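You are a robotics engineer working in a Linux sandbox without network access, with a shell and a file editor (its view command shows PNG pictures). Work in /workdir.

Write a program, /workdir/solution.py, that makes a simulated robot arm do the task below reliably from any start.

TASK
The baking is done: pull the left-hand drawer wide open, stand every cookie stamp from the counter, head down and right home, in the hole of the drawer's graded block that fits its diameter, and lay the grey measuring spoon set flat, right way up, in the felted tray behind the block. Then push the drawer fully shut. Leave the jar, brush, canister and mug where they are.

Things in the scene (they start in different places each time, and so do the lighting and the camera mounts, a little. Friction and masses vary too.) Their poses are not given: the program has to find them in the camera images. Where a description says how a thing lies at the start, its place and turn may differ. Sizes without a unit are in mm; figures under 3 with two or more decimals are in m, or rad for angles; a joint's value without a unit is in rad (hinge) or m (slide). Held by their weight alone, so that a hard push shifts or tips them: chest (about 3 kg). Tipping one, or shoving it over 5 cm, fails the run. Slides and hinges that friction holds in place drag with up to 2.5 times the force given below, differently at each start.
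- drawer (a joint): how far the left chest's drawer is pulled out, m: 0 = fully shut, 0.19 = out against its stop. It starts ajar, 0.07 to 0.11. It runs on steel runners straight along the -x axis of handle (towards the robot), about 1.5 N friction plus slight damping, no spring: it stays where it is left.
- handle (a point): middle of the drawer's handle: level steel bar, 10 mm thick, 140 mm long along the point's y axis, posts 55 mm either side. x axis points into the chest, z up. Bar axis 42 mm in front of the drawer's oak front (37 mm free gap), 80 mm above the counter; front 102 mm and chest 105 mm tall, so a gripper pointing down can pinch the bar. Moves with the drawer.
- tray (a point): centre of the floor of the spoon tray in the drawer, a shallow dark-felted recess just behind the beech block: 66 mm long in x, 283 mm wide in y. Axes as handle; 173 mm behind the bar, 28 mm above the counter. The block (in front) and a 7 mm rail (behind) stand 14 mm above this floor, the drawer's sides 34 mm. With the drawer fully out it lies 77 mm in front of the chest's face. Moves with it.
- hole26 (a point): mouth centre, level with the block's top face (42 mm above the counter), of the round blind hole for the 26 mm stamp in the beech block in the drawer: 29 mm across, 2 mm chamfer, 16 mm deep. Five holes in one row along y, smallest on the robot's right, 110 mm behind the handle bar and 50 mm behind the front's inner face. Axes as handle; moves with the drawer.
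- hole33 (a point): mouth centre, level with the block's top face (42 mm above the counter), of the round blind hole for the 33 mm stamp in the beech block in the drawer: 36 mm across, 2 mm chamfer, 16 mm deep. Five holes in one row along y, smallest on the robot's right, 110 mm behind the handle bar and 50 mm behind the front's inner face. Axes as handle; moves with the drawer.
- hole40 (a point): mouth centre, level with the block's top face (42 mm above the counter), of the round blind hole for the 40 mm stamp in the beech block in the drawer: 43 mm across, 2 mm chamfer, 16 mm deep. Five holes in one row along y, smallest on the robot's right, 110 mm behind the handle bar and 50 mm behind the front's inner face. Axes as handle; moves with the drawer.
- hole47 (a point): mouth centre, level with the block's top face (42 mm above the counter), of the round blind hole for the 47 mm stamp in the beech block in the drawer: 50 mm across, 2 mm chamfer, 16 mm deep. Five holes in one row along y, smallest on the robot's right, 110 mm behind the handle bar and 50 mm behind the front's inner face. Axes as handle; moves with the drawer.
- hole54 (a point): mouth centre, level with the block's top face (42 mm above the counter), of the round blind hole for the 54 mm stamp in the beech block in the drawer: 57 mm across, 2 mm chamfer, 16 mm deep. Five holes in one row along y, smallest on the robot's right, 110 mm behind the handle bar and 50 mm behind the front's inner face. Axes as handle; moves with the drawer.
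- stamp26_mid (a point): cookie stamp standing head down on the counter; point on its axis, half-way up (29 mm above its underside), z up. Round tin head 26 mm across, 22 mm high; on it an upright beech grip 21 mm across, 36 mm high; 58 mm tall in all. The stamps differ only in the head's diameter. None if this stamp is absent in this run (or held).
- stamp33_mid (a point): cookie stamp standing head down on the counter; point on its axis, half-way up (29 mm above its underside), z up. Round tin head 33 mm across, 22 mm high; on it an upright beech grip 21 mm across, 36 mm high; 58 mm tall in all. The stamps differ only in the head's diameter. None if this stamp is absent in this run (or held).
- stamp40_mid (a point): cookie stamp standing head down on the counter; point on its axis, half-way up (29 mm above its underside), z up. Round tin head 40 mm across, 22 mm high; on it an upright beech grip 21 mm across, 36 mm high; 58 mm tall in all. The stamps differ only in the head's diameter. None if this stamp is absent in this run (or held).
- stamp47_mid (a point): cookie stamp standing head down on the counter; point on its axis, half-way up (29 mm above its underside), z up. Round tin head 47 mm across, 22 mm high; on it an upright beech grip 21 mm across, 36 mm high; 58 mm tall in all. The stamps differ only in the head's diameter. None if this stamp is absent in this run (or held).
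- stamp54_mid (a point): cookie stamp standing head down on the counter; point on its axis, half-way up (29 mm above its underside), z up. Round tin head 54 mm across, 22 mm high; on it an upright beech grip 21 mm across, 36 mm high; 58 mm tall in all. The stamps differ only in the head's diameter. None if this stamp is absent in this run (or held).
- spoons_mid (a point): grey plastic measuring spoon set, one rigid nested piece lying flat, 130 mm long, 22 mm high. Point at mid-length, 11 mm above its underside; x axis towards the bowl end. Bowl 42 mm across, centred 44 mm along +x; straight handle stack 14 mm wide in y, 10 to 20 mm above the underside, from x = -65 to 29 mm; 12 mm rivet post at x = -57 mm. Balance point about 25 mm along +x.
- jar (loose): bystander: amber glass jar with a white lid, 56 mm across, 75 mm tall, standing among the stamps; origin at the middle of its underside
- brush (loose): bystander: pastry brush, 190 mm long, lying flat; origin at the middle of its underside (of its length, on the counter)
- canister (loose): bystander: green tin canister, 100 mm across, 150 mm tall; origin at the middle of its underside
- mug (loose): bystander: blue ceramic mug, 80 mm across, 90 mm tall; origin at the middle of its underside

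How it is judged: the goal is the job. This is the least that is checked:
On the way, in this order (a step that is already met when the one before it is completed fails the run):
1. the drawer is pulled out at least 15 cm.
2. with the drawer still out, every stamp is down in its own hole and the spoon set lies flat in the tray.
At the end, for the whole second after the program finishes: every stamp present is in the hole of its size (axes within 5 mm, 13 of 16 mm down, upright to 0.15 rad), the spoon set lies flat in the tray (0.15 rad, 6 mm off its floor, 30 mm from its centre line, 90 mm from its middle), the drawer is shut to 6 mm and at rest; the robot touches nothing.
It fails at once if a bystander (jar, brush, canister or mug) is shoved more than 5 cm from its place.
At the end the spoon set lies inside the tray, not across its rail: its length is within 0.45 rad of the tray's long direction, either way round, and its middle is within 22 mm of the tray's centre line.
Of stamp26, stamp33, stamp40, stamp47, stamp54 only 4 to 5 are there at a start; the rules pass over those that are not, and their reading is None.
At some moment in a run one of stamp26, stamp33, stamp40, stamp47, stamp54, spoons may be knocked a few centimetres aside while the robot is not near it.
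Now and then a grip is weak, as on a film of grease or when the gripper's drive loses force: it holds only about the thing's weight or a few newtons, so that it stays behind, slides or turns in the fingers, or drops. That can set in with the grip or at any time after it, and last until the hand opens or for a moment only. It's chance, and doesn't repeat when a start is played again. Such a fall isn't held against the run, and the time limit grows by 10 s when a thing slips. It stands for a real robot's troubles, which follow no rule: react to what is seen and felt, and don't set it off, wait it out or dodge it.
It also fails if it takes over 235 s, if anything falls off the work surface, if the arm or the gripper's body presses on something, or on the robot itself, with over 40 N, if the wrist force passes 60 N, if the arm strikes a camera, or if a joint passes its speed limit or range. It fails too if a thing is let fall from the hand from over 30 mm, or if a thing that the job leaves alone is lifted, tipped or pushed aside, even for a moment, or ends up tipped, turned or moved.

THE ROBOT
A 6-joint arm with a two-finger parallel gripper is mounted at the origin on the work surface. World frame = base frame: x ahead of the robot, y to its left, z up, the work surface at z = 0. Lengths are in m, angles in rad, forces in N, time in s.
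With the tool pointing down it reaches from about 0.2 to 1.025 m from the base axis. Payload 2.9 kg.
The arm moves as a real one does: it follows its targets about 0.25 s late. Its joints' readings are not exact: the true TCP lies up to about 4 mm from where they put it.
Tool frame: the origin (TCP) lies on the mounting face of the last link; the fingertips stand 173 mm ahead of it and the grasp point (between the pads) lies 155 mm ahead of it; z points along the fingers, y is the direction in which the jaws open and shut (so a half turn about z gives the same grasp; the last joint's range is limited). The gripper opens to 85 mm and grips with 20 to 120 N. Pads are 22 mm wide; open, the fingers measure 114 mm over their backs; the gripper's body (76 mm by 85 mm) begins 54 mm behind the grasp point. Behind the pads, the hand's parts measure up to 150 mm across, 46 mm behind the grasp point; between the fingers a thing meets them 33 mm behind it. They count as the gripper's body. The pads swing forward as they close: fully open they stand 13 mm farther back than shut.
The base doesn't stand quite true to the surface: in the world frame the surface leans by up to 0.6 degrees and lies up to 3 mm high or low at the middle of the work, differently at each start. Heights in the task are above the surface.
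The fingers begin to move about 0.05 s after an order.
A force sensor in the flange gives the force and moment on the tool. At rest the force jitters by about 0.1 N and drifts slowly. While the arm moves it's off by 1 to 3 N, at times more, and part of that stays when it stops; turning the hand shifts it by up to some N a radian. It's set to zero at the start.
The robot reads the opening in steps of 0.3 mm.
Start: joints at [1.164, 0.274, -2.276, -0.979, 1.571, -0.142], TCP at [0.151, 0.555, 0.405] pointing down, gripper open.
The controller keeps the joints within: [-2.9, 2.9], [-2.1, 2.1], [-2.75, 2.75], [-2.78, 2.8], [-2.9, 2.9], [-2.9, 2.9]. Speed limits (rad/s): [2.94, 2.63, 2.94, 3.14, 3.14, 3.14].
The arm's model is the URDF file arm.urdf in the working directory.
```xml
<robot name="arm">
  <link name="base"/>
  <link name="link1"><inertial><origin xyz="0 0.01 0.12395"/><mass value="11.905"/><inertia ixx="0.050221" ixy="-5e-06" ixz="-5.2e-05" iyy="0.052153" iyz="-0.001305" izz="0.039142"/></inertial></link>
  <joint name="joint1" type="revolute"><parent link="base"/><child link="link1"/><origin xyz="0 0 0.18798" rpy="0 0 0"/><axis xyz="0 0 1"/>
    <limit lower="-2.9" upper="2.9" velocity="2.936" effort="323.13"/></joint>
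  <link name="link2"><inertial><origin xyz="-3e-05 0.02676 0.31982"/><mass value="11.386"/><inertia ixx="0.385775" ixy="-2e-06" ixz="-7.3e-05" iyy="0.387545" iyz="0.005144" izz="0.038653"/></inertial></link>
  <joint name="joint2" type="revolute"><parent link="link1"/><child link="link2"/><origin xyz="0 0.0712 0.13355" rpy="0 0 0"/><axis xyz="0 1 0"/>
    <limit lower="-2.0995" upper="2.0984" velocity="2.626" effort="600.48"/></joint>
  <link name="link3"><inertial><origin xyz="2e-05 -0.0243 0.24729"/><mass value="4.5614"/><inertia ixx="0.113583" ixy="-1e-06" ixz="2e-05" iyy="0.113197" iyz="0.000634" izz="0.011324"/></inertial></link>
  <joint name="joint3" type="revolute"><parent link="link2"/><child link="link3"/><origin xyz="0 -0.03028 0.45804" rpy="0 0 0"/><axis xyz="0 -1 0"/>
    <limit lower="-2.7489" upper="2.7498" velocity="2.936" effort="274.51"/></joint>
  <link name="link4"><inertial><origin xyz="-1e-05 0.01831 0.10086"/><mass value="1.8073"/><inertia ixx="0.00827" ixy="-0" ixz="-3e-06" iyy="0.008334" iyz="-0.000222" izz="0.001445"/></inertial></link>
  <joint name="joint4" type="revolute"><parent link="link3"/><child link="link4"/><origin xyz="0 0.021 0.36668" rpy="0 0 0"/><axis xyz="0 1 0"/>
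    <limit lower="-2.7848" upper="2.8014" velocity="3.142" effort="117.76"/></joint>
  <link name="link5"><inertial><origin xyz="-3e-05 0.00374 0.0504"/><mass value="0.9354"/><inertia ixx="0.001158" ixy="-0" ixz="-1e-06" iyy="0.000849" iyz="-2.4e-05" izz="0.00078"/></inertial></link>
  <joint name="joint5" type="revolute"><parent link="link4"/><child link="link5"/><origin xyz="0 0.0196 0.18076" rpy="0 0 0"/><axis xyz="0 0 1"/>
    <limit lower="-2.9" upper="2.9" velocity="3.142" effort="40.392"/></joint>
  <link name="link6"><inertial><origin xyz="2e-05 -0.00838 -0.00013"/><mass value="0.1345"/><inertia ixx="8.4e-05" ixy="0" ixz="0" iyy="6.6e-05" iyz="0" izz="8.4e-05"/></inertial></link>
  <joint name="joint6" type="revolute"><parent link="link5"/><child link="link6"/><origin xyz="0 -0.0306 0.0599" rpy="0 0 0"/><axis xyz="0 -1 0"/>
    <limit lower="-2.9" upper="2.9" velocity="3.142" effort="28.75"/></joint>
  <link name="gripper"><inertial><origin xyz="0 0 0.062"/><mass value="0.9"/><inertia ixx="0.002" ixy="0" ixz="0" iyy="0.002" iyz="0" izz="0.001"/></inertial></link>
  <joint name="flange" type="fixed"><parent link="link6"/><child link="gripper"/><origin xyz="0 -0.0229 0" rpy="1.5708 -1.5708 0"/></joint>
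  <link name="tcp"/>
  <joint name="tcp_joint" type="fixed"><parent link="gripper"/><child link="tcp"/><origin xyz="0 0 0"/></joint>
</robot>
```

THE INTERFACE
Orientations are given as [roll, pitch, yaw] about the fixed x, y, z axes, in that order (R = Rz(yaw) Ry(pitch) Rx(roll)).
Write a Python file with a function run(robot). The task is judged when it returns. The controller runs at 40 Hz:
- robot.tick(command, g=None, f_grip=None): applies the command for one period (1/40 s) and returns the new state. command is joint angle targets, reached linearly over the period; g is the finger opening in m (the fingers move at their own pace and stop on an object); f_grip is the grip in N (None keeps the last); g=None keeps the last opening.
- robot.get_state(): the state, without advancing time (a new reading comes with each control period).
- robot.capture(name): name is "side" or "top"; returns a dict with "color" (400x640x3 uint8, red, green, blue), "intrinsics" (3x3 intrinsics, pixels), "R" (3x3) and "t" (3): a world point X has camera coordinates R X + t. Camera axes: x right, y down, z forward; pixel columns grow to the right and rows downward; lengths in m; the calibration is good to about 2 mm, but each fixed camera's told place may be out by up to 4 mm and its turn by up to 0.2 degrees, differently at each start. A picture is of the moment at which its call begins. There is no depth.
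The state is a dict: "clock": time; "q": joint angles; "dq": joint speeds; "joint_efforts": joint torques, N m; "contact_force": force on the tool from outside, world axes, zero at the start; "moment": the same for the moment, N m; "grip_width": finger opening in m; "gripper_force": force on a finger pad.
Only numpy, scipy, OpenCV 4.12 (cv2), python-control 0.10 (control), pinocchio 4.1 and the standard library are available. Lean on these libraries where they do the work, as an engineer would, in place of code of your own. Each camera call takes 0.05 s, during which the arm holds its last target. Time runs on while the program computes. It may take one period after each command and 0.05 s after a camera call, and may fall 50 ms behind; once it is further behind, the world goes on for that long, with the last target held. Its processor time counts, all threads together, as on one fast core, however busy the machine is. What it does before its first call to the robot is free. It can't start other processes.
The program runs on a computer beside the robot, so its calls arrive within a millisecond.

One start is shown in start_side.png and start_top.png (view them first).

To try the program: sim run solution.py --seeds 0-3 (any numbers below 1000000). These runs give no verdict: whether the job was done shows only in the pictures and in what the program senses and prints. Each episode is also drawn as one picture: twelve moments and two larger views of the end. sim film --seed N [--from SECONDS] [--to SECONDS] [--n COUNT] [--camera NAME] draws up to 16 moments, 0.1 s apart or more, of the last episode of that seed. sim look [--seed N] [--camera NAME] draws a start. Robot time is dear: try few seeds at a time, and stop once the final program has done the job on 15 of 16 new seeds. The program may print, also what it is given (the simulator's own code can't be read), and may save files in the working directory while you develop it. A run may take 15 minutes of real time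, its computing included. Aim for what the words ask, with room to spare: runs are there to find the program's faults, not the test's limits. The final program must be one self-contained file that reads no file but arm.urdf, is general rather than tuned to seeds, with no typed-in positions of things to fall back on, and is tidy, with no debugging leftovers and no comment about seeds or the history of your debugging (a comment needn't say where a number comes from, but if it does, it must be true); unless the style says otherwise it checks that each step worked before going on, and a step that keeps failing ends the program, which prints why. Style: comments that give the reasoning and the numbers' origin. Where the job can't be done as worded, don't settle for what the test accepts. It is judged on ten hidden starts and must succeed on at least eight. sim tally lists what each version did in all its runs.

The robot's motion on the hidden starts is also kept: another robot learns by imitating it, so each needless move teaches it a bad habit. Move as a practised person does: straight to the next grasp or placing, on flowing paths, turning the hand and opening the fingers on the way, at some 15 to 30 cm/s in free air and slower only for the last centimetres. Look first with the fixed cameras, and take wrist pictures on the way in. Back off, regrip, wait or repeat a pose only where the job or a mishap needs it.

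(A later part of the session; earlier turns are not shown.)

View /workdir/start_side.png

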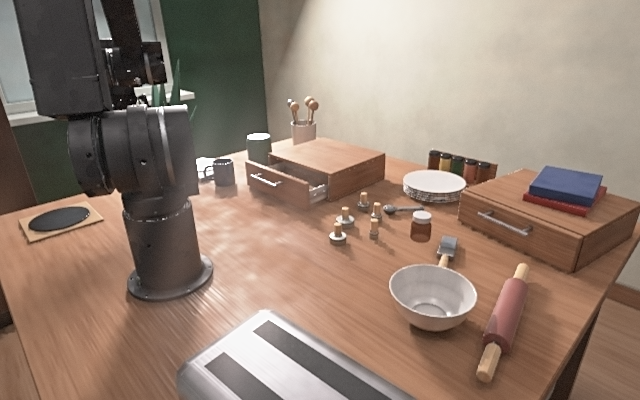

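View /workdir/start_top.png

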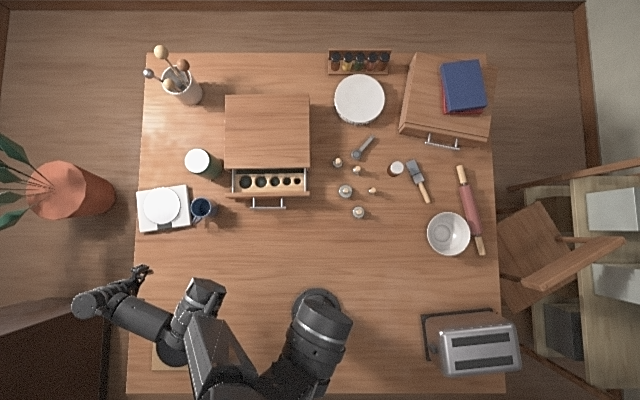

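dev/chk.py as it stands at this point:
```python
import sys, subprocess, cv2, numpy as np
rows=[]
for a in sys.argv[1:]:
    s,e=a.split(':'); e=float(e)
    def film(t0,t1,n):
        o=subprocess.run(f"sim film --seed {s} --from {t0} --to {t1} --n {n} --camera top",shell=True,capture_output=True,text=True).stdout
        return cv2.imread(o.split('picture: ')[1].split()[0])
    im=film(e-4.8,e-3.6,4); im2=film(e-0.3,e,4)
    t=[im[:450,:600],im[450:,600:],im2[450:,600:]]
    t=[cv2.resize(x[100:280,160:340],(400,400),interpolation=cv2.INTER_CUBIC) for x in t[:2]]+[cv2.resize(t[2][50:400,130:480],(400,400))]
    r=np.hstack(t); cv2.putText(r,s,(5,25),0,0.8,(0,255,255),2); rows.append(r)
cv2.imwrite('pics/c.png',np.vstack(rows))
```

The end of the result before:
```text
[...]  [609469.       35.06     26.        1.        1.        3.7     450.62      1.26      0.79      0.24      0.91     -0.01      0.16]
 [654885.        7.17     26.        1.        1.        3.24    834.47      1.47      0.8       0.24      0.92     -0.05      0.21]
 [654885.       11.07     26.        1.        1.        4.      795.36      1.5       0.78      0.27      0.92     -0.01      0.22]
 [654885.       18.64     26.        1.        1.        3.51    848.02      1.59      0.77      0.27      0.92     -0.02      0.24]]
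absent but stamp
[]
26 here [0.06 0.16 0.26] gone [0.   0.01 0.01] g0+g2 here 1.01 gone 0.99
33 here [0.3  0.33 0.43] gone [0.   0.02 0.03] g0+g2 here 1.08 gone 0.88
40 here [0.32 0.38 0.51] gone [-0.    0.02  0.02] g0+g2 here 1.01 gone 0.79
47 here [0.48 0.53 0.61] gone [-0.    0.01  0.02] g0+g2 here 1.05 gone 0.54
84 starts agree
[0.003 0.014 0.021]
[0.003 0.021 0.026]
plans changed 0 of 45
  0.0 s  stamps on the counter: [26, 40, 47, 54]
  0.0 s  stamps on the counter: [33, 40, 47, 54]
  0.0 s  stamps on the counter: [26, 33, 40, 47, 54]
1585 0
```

```bash
cd /workdir; md5sum solution.py; cat > dev/batch.sh <<'E'
sim run solution.py --seeds $1 2>&1 | tee dev/log_$1.txt | grep -v "drawn, picture"
python3 dev/chk.py $(awk '/^seed.*ran/{gsub(":","",$2);gsub("\\(","",$4);printf "%s:%.1f ",$2,$4-0.06}' dev/log_$1.txt)
E
sh dev/batch.sh 700-703
```

View /workdir/pics/c.png

```text
3b8d9682330f4e0e6cf44dd411c6f8d7  solution.py
seed 700: ran (47.99 s, 0.19 s of it while the program computed)
  peaks (forces smoothed over 0.04 s; joint_speed as a share of its limit): {'wrist_N': 14.55, 'joint_speed': 0.45}
  printed:
      0.0 s  stamps on the counter: [26, 33, 40, 47]
      5.0 s  handle drawn out to 187 mm
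     11.9 s  47 mm stamp seated
     19.2 s  40 mm stamp seated
     21.9 s  the grip has gone weak
     28.3 s  33 mm stamp seated
     36.6 s  26 mm stamp seated
     41.7 s  spoon set laid in the tray
     46.7 s  the drawer is shut
seed 701: ran (47.3 s, 0.38 s of it while the program computed)
  peaks (forces smoothed over 0.04 s; joint_speed as a share of its limit): {'wrist_N': 14.97, 'joint_speed': 0.54}
  printed:
      0.0 s  stamps on the counter: [26, 33, 40, 47]
      4.8 s  handle drawn out to 187 mm
     10.6 s  47 mm stamp seated
     17.7 s  40 mm stamp seated
     26.0 s  33 mm stamp seated
     26.0 s  moved: spoon set
     35.0 s  26 mm stamp seated
     41.1 s  spoon set laid in the tray
     46.0 s  the drawer is shut
seed 702: ran (50.07 s, 0.52 s of it while the program computed)
  peaks (forces smoothed over 0.04 s; joint_speed as a share of its limit): {'wrist_N': 16.54, 'joint_speed': 0.46}
  printed:
      0.0 s  stamps on the counter: [26, 33, 47, 54]
      4.9 s  handle drawn out to 186 mm
     12.6 s  54 mm stamp seated
     21.3 s  47 mm stamp seated
     29.3 s  33 mm stamp seated
     36.1 s  26 mm stamp seated
     39.1 s  the grip has gone weak
     43.7 s  spoon set laid in the tray
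     48.8 s  the drawer is shut
seed 703: ran (45.03 s, 0.21 s of it while the program computed)
  peaks (forces smoothed over 0.04 s; joint_speed as a share of its limit): {'wrist_N': 15.55, 'joint_speed': 0.47}
  printed:
      0.0 s  stamps on the counter: [26, 40, 47, 54]
      4.8 s  handle drawn out to 187 mm
     13.1 s  54 mm stamp seated
     19.3 s  47 mm stamp seated
     26.5 s  40 mm stamp seated
     32.5 s  26 mm stamp seated
     38.8 s  spoon set laid in the tray
     43.7 s  the drawer is shut
4 run
```

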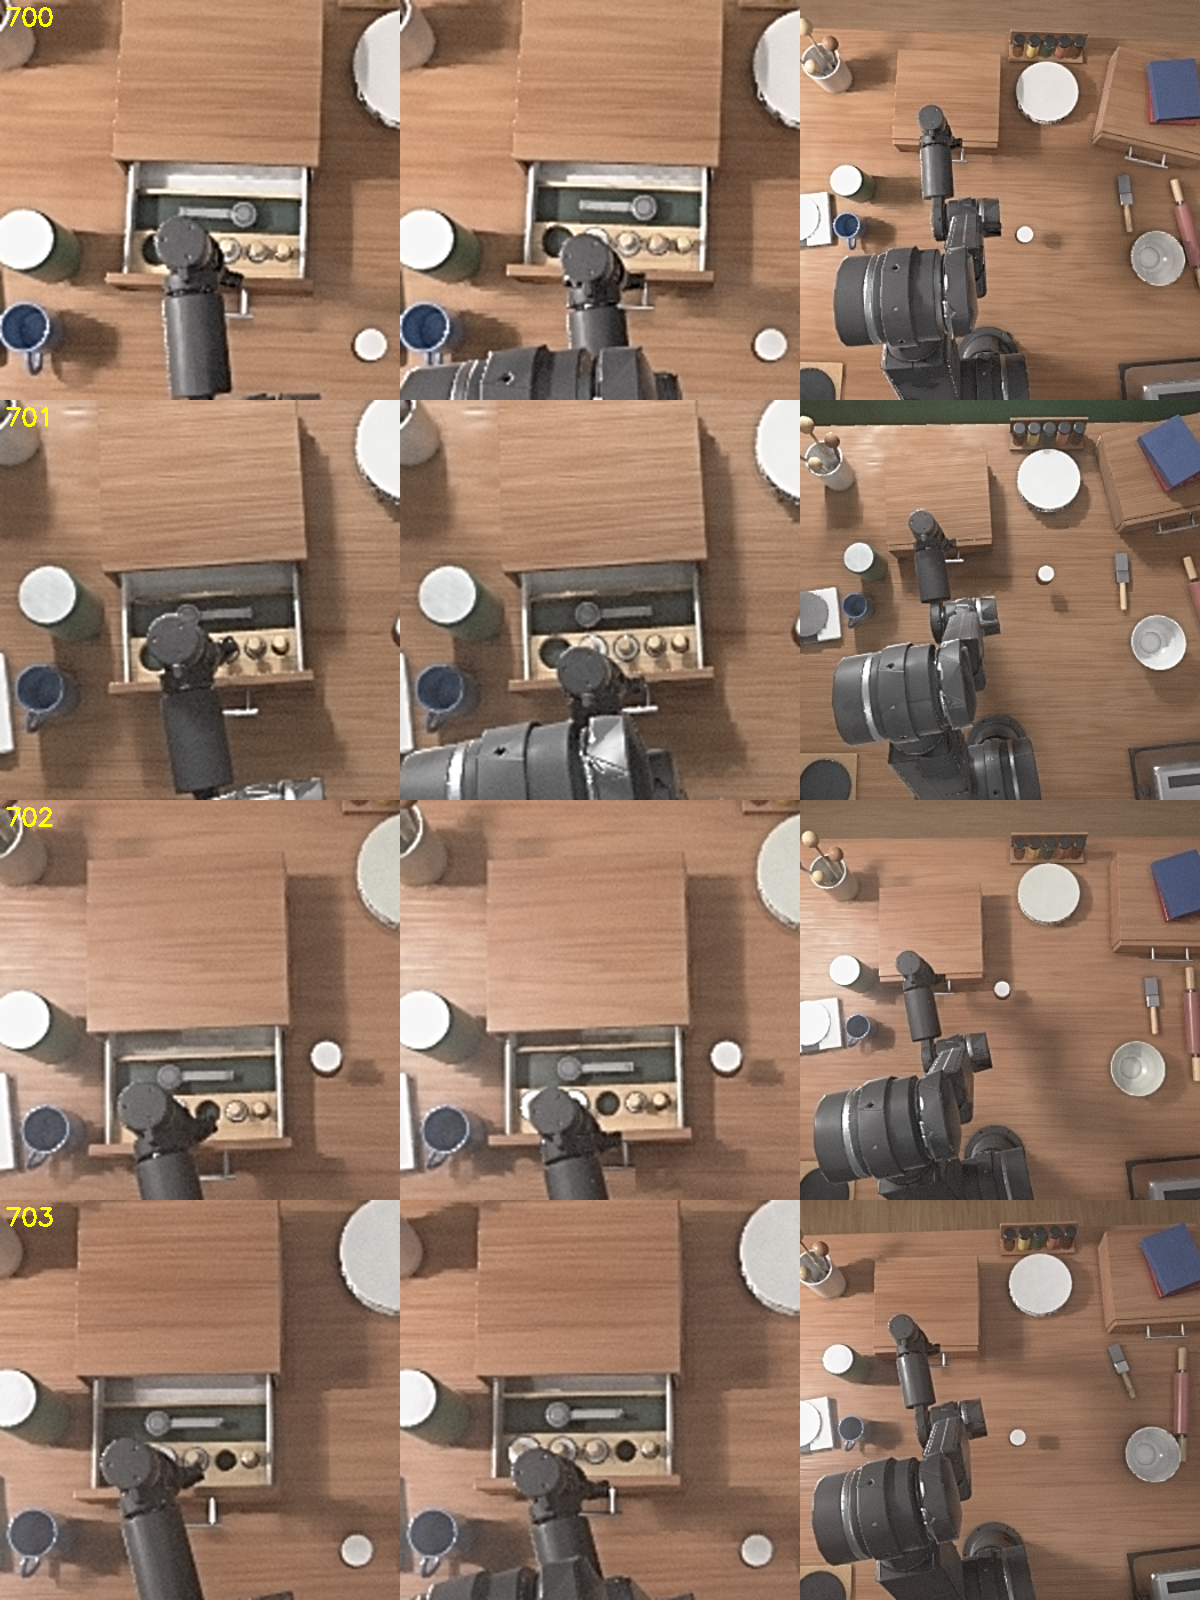

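```bash
cd /workdir; sh dev/batch.sh 704-707
```

View /workdir/pics/c.png

```text
seed 704: ran (45.98 s, 0.23 s of it while the program computed)
  peaks (forces smoothed over 0.04 s; joint_speed as a share of its limit): {'wrist_N': 16.15, 'joint_speed': 0.46}
  printed:
      0.0 s  stamps on the counter: [26, 33, 40, 47]
      4.8 s  handle drawn out to 180 mm
     12.4 s  47 mm stamp seated
     19.0 s  40 mm stamp seated
     25.6 s  33 mm stamp seated
     33.4 s  26 mm stamp seated
     39.7 s  spoon set laid in the tray
     44.7 s  the drawer is shut
seed 705: ran (53.16 s, 0.26 s of it while the program computed)
  peaks (forces smoothed over 0.04 s; joint_speed as a share of its limit): {'wrist_N': 14.4, 'joint_speed': 0.44}
  printed:
      0.0 s  stamps on the counter: [26, 33, 40, 47, 54]
      4.9 s  handle drawn out to 187 mm
     12.1 s  54 mm stamp seated
     20.2 s  47 mm stamp seated
     28.0 s  40 mm stamp seated
     35.5 s  33 mm stamp seated
     40.7 s  26 mm stamp seated
     46.7 s  spoon set laid in the tray
     51.9 s  the drawer is shut
seed 706: ran (53.28 s, 0.42 s of it while the program computed)
  peaks (forces smoothed over 0.04 s; joint_speed as a share of its limit): {'wrist_N': 15.3, 'joint_speed': 0.44}
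  printed:
      0.0 s  stamps on the counter: [26, 33, 40, 47, 54]
      5.0 s  handle drawn out to 186 mm
     13.8 s  54 mm stamp seated
     19.6 s  47 mm stamp seated
     21.1 s  moved: spoon set
     26.1 s  40 mm stamp seated
     28.7 s  the grip has gone weak
     33.5 s  33 mm stamp seated
     40.2 s  26 mm stamp seated
     47.0 s  spoon set laid in the tray
     52.0 s  the drawer is shut
seed 707: ran (55.08 s, 0.23 s of it while the program computed)
  peaks (forces smoothed over 0.04 s; joint_speed as a share of its limit): {'wrist_N': 15.49, 'joint_speed': 0.44}
  printed:
      0.0 s  stamps on the counter: [26, 33, 40, 47, 54]
      4.8 s  handle drawn out to 186 mm
      8.7 s  the grip has gone weak
     16.7 s  54 mm stamp seated
     23.5 s  47 mm stamp seated
     26.4 s  the grip has gone weak
     31.6 s  40 mm stamp seated
     31.6 s  moved: spoon set
     37.2 s  33 mm stamp seated
     42.8 s  26 mm stamp seated
     48.9 s  spoon set laid in the tray
     53.8 s  the drawer is shut
4 run
```

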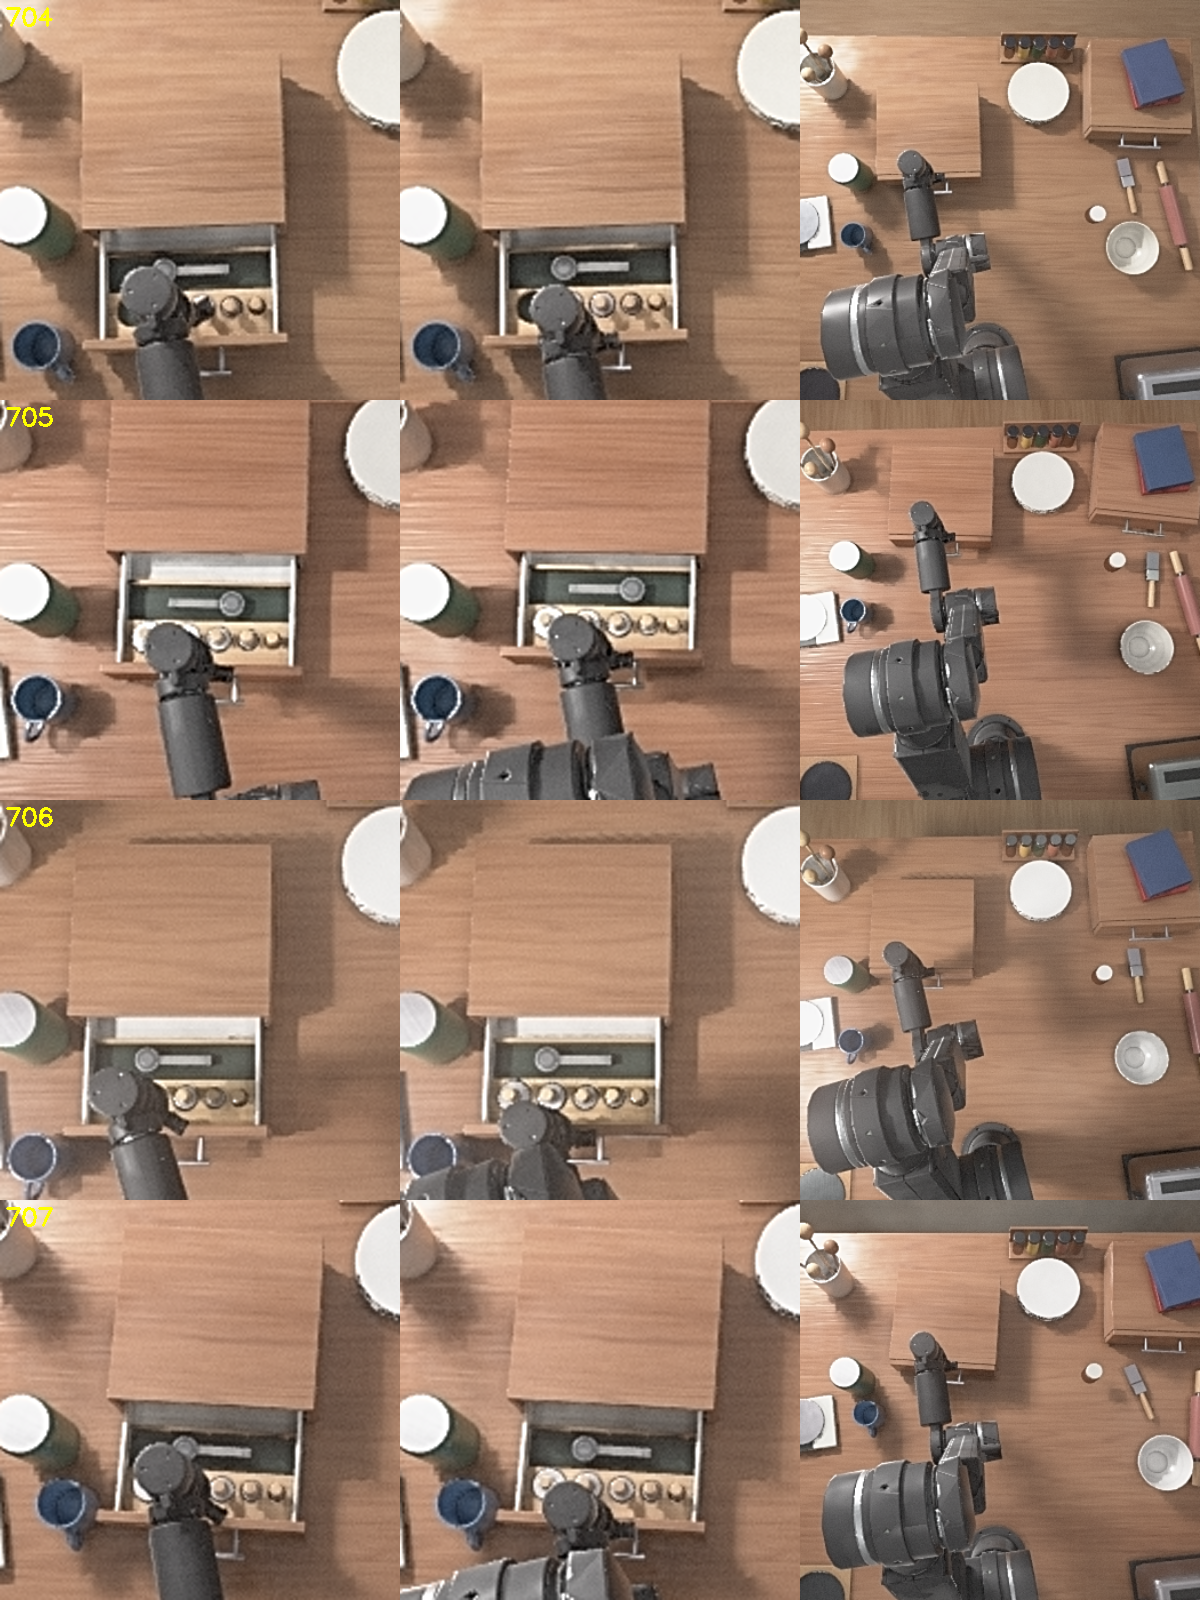

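```bash
cd /workdir; sh dev/batch.sh 708-711
```

View /workdir/pics/c.png

```text
seed 708: ran (45.95 s, 0.3 s of it while the program computed)
  peaks (forces smoothed over 0.04 s; joint_speed as a share of its limit): {'wrist_N': 13.46, 'joint_speed': 0.48}
  printed:
      0.0 s  stamps on the counter: [33, 40, 47, 54]
      5.0 s  handle drawn out to 187 mm
     15.2 s  54 mm stamp seated
     21.6 s  47 mm stamp seated
     28.1 s  40 mm stamp seated
     33.5 s  33 mm stamp seated
     39.6 s  spoon set laid in the tray
     44.6 s  the drawer is shut
seed 709: ran (51.33 s, 0.12 s of it while the program computed)
  peaks (forces smoothed over 0.04 s; joint_speed as a share of its limit): {'wrist_N': 15.44, 'joint_speed': 0.49}
  printed:
      0.0 s  stamps on the counter: [26, 40, 47, 54]
      4.7 s  handle drawn out to 186 mm
     13.9 s  54 mm stamp seated
     21.3 s  47 mm stamp seated
     28.5 s  40 mm stamp seated
     31.7 s  the grip has gone weak
     33.9 s  the grip has gone weak
     39.1 s  26 mm stamp seated
     44.9 s  spoon set laid in the tray
     50.0 s  the drawer is shut
seed 710: ran (46.23 s, 0.31 s of it while the program computed)
  peaks (forces smoothed over 0.04 s; joint_speed as a share of its limit): {'wrist_N': 17.38, 'joint_speed': 0.49}
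  printed:
      0.0 s  stamps on the counter: [26, 33, 40, 47]
      4.8 s  handle drawn out to 187 mm
     13.7 s  47 mm stamp seated
     19.5 s  40 mm stamp seated
     26.2 s  33 mm stamp seated
     33.7 s  26 mm stamp seated
     40.0 s  spoon set laid in the tray
     44.9 s  the drawer is shut
seed 711: ran (45.59 s, 0.32 s of it while the program computed)
  peaks (forces smoothed over 0.04 s; joint_speed as a share of its limit): {'wrist_N': 17.21, 'joint_speed': 0.45}
  printed:
      0.0 s  stamps on the counter: [26, 33, 40, 54]
      5.0 s  handle drawn out to 185 mm
     13.6 s  54 mm stamp seated
     20.3 s  40 mm stamp seated
     26.5 s  33 mm stamp seated
     33.5 s  26 mm stamp seated
     39.3 s  spoon set laid in the tray
     44.3 s  the drawer is shut
4 run
```

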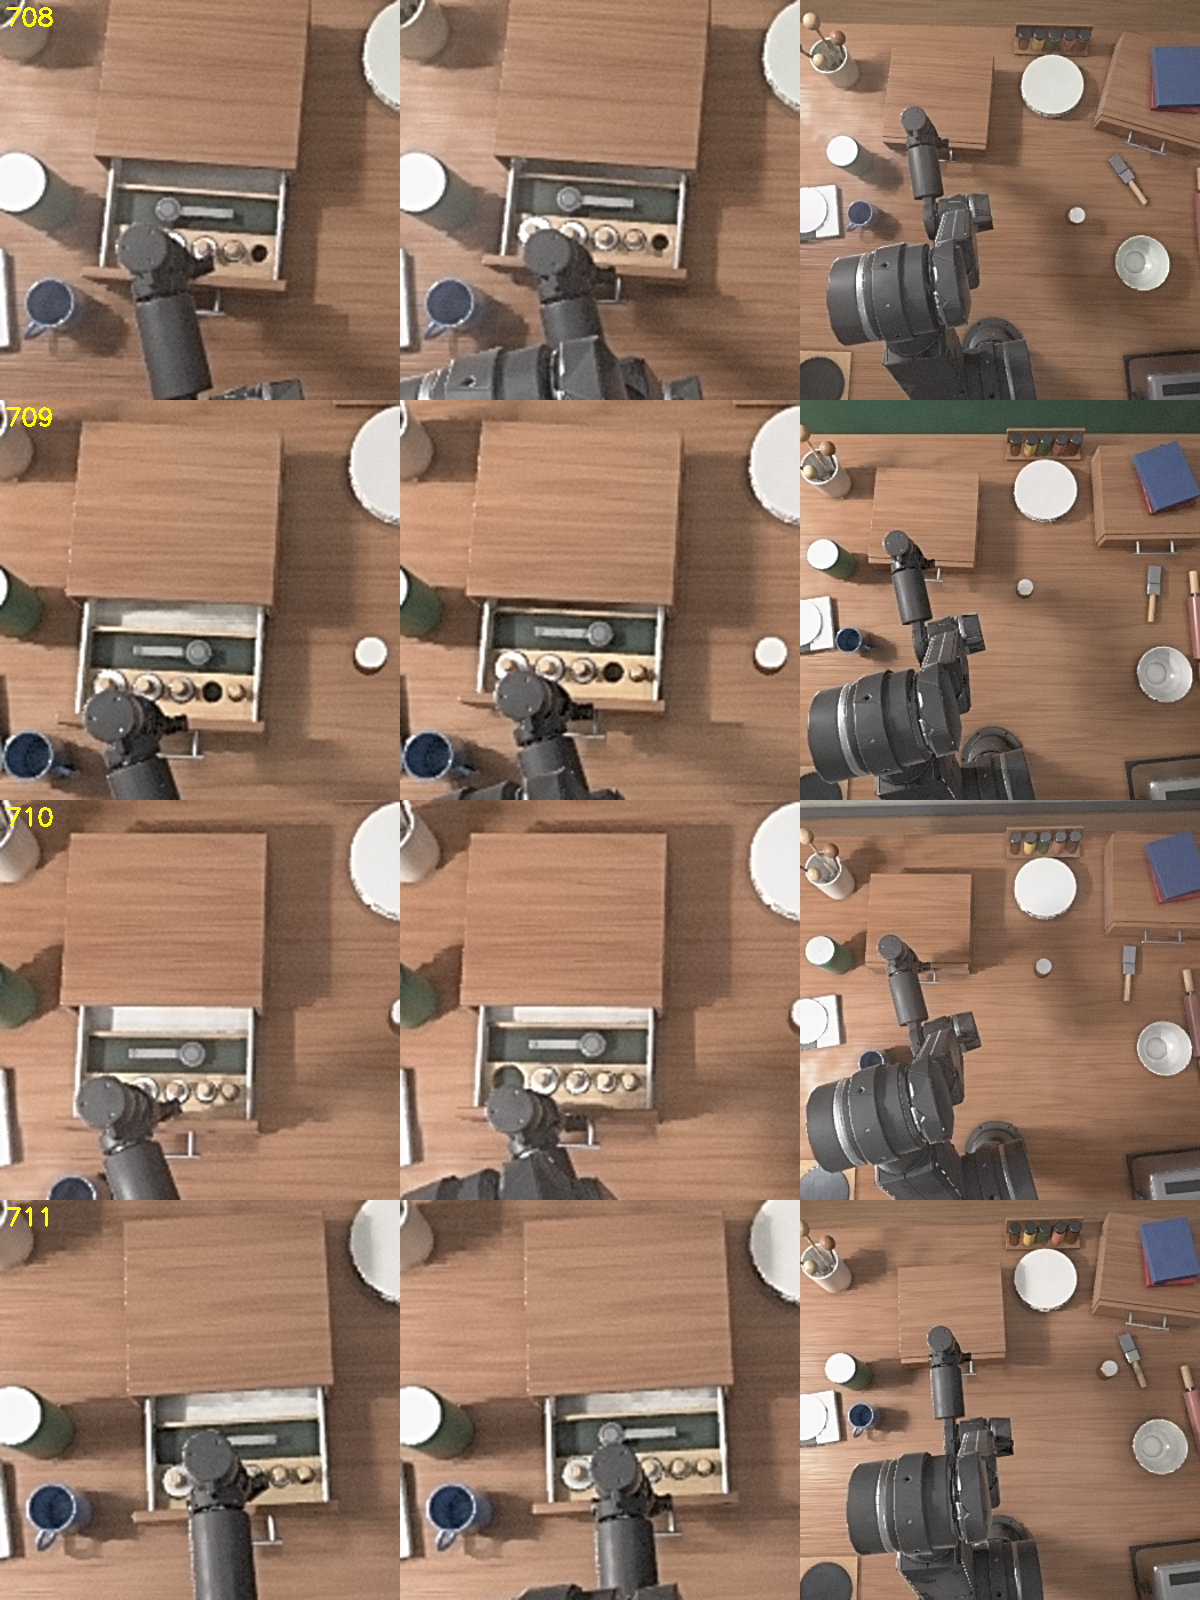

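```bash
cd /workdir; sh dev/batch.sh 712-715
```

View /workdir/pics/c.png

```text
seed 712: ran (51.11 s, 0.11 s of it while the program computed)
  peaks (forces smoothed over 0.04 s; joint_speed as a share of its limit): {'wrist_N': 13.81, 'joint_speed': 0.46}
  printed:
      0.0 s  stamps on the counter: [26, 33, 40, 47, 54]
      4.9 s  handle drawn out to 186 mm
     12.1 s  54 mm stamp seated
     19.8 s  47 mm stamp seated
     25.9 s  40 mm stamp seated
     33.0 s  33 mm stamp seated
     39.4 s  26 mm stamp seated
     44.7 s  spoon set laid in the tray
     49.8 s  the drawer is shut
seed 713: ran (42.49 s, 0.14 s of it while the program computed)
  peaks (forces smoothed over 0.04 s; joint_speed as a share of its limit): {'wrist_N': 16.24, 'joint_speed': 0.48}
  printed:
      0.0 s  stamps on the counter: [26, 33, 40, 54]
      4.7 s  handle drawn out to 187 mm
     12.0 s  54 mm stamp seated
     18.1 s  40 mm stamp seated
     23.9 s  33 mm stamp seated
     30.4 s  26 mm stamp seated
     36.2 s  spoon set laid in the tray
     41.2 s  the drawer is shut
seed 714: ran (50.4 s, 0.12 s of it while the program computed)
  peaks (forces smoothed over 0.04 s; joint_speed as a share of its limit): {'wrist_N': 16.05, 'joint_speed': 0.53}
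  printed:
      0.0 s  stamps on the counter: [26, 33, 40, 47, 54]
      4.4 s  handle drawn out to 186 mm
     13.1 s  54 mm stamp seated
     20.5 s  47 mm stamp seated
     27.1 s  40 mm stamp seated
     32.6 s  33 mm stamp seated
     38.0 s  26 mm stamp seated
     44.0 s  spoon set laid in the tray
     49.1 s  the drawer is shut
seed 715: ran (57.83 s, 0.21 s of it while the program computed)
  peaks (forces smoothed over 0.04 s; joint_speed as a share of its limit): {'wrist_N': 17.52, 'joint_speed': 0.46}
  printed:
      0.0 s  stamps on the counter: [26, 33, 40, 47, 54]
      4.7 s  handle drawn out to 150 mm
     14.9 s  54 mm stamp seated
     22.0 s  47 mm stamp seated
     29.6 s  40 mm stamp seated
     35.3 s  33 mm stamp seated
     41.8 s  26 mm stamp seated
     45.2 s  the grip has gone weak
     46.9 s  the grip has gone weak
     51.6 s  spoon set laid in the tray
     56.5 s  the drawer is shut
4 run
```

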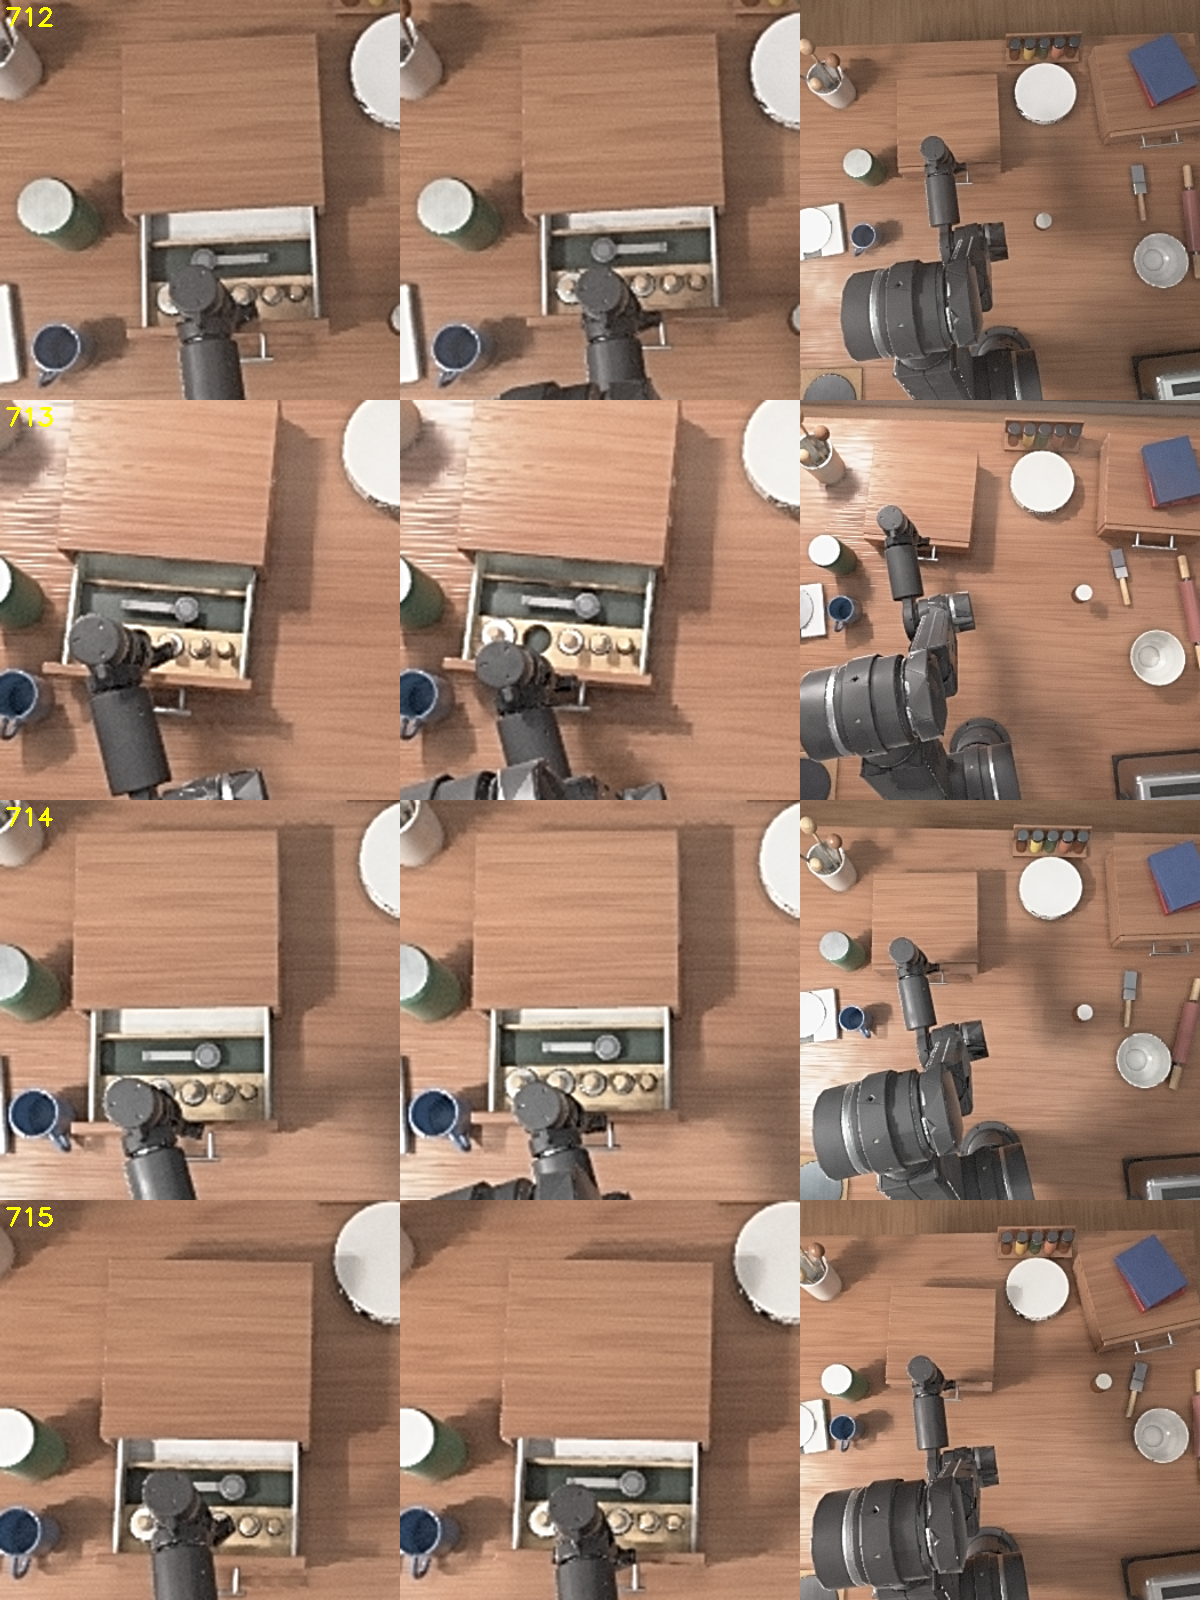

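```bash
cd /workdir; md5sum solution.py; wc -l solution.py; sim tally | tail -14; grep -n -i -E "seed|debug|open\(|pickle|TODO" solution.py; grep -n "^import\|^from" solution.py; cat dev/log_70*-*.txt dev/log_712-715.txt | grep -c "gone weak"; grep -h "moved" dev/log_70*-*.txt dev/log_712-715.txt
```

```text
3b8d9682330f4e0e6cf44dd411c6f8d7  solution.py
2029 solution.py
versions 1-19: 55 runs
version 20, dev/run2.py: 1 runs, on seeds 7; peak wrist force 18 N, highest fall 35 mm, largest shift of a thing to be left alone 7 mm
version 21, solution.py: 8 runs, on seeds 200-207; peak wrist force 33 N, highest fall 0 mm, largest shift of a thing to be left alone 0 mm
version 22, dev/run.py: 2 runs, on seeds 205,207; peak wrist force 16 N, highest fall 0 mm, largest shift of a thing to be left alone 0 mm
version 23, solution.py: 4 runs, on seeds 300-303; peak wrist force 40 N, highest fall 1 mm, largest shift of a thing to be left alone 0 mm
version 24, dev/run.py: 1 runs, on seeds 302; peak wrist force 13 N, highest fall 0 mm, largest shift of a thing to be left alone 0 mm
version 25, solution.py: 5 runs, on seeds 302,400-403; peak wrist force 15 N, highest fall 0 mm, largest shift of a thing to be left alone 0 mm
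version 26, dev/run.py: 1 runs, on seeds 403; peak wrist force 10 N, highest fall 0 mm, largest shift of a thing to be left alone 0 mm
version 27, dev/run.py: 1 runs, on seeds 403; peak wrist force 36 N, highest fall 1 mm, largest shift of a thing to be left alone 0 mm
version 28, solution.py: 5 runs, on seeds 403,500-503; peak wrist force 16 N, highest fall 0 mm, largest shift of a thing to be left alone 0 mm
version 29, solution.py: 8 runs, on seeds 600-607; peak wrist force 17 N, highest fall 0 mm, largest shift of a thing to be left alone 0 mm
version 30, dev/run.py: 2 runs, on seeds 600-601; peak wrist force 16 N, highest fall 0 mm, largest shift of a thing to be left alone 0 mm
version 31, solution.py as it stands: 16 runs, on seeds 700-715; peak wrist force 18 N, highest fall 4 mm, largest shift of a thing to be left alone 0 mm
10:from collections import Counter, deque, namedtuple
11:from itertools import combinations, product
13:import cv2
14:import numpy as np
15:import pinocchio as pin
16:from scipy.ndimage import gaussian_filter1d, uniform_filter1d
17:from scipy.spatial.transform import Rotation
9
     26.0 s  moved: spoon set
     21.1 s  moved: spoon set
     31.6 s  moved: spoon set
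```

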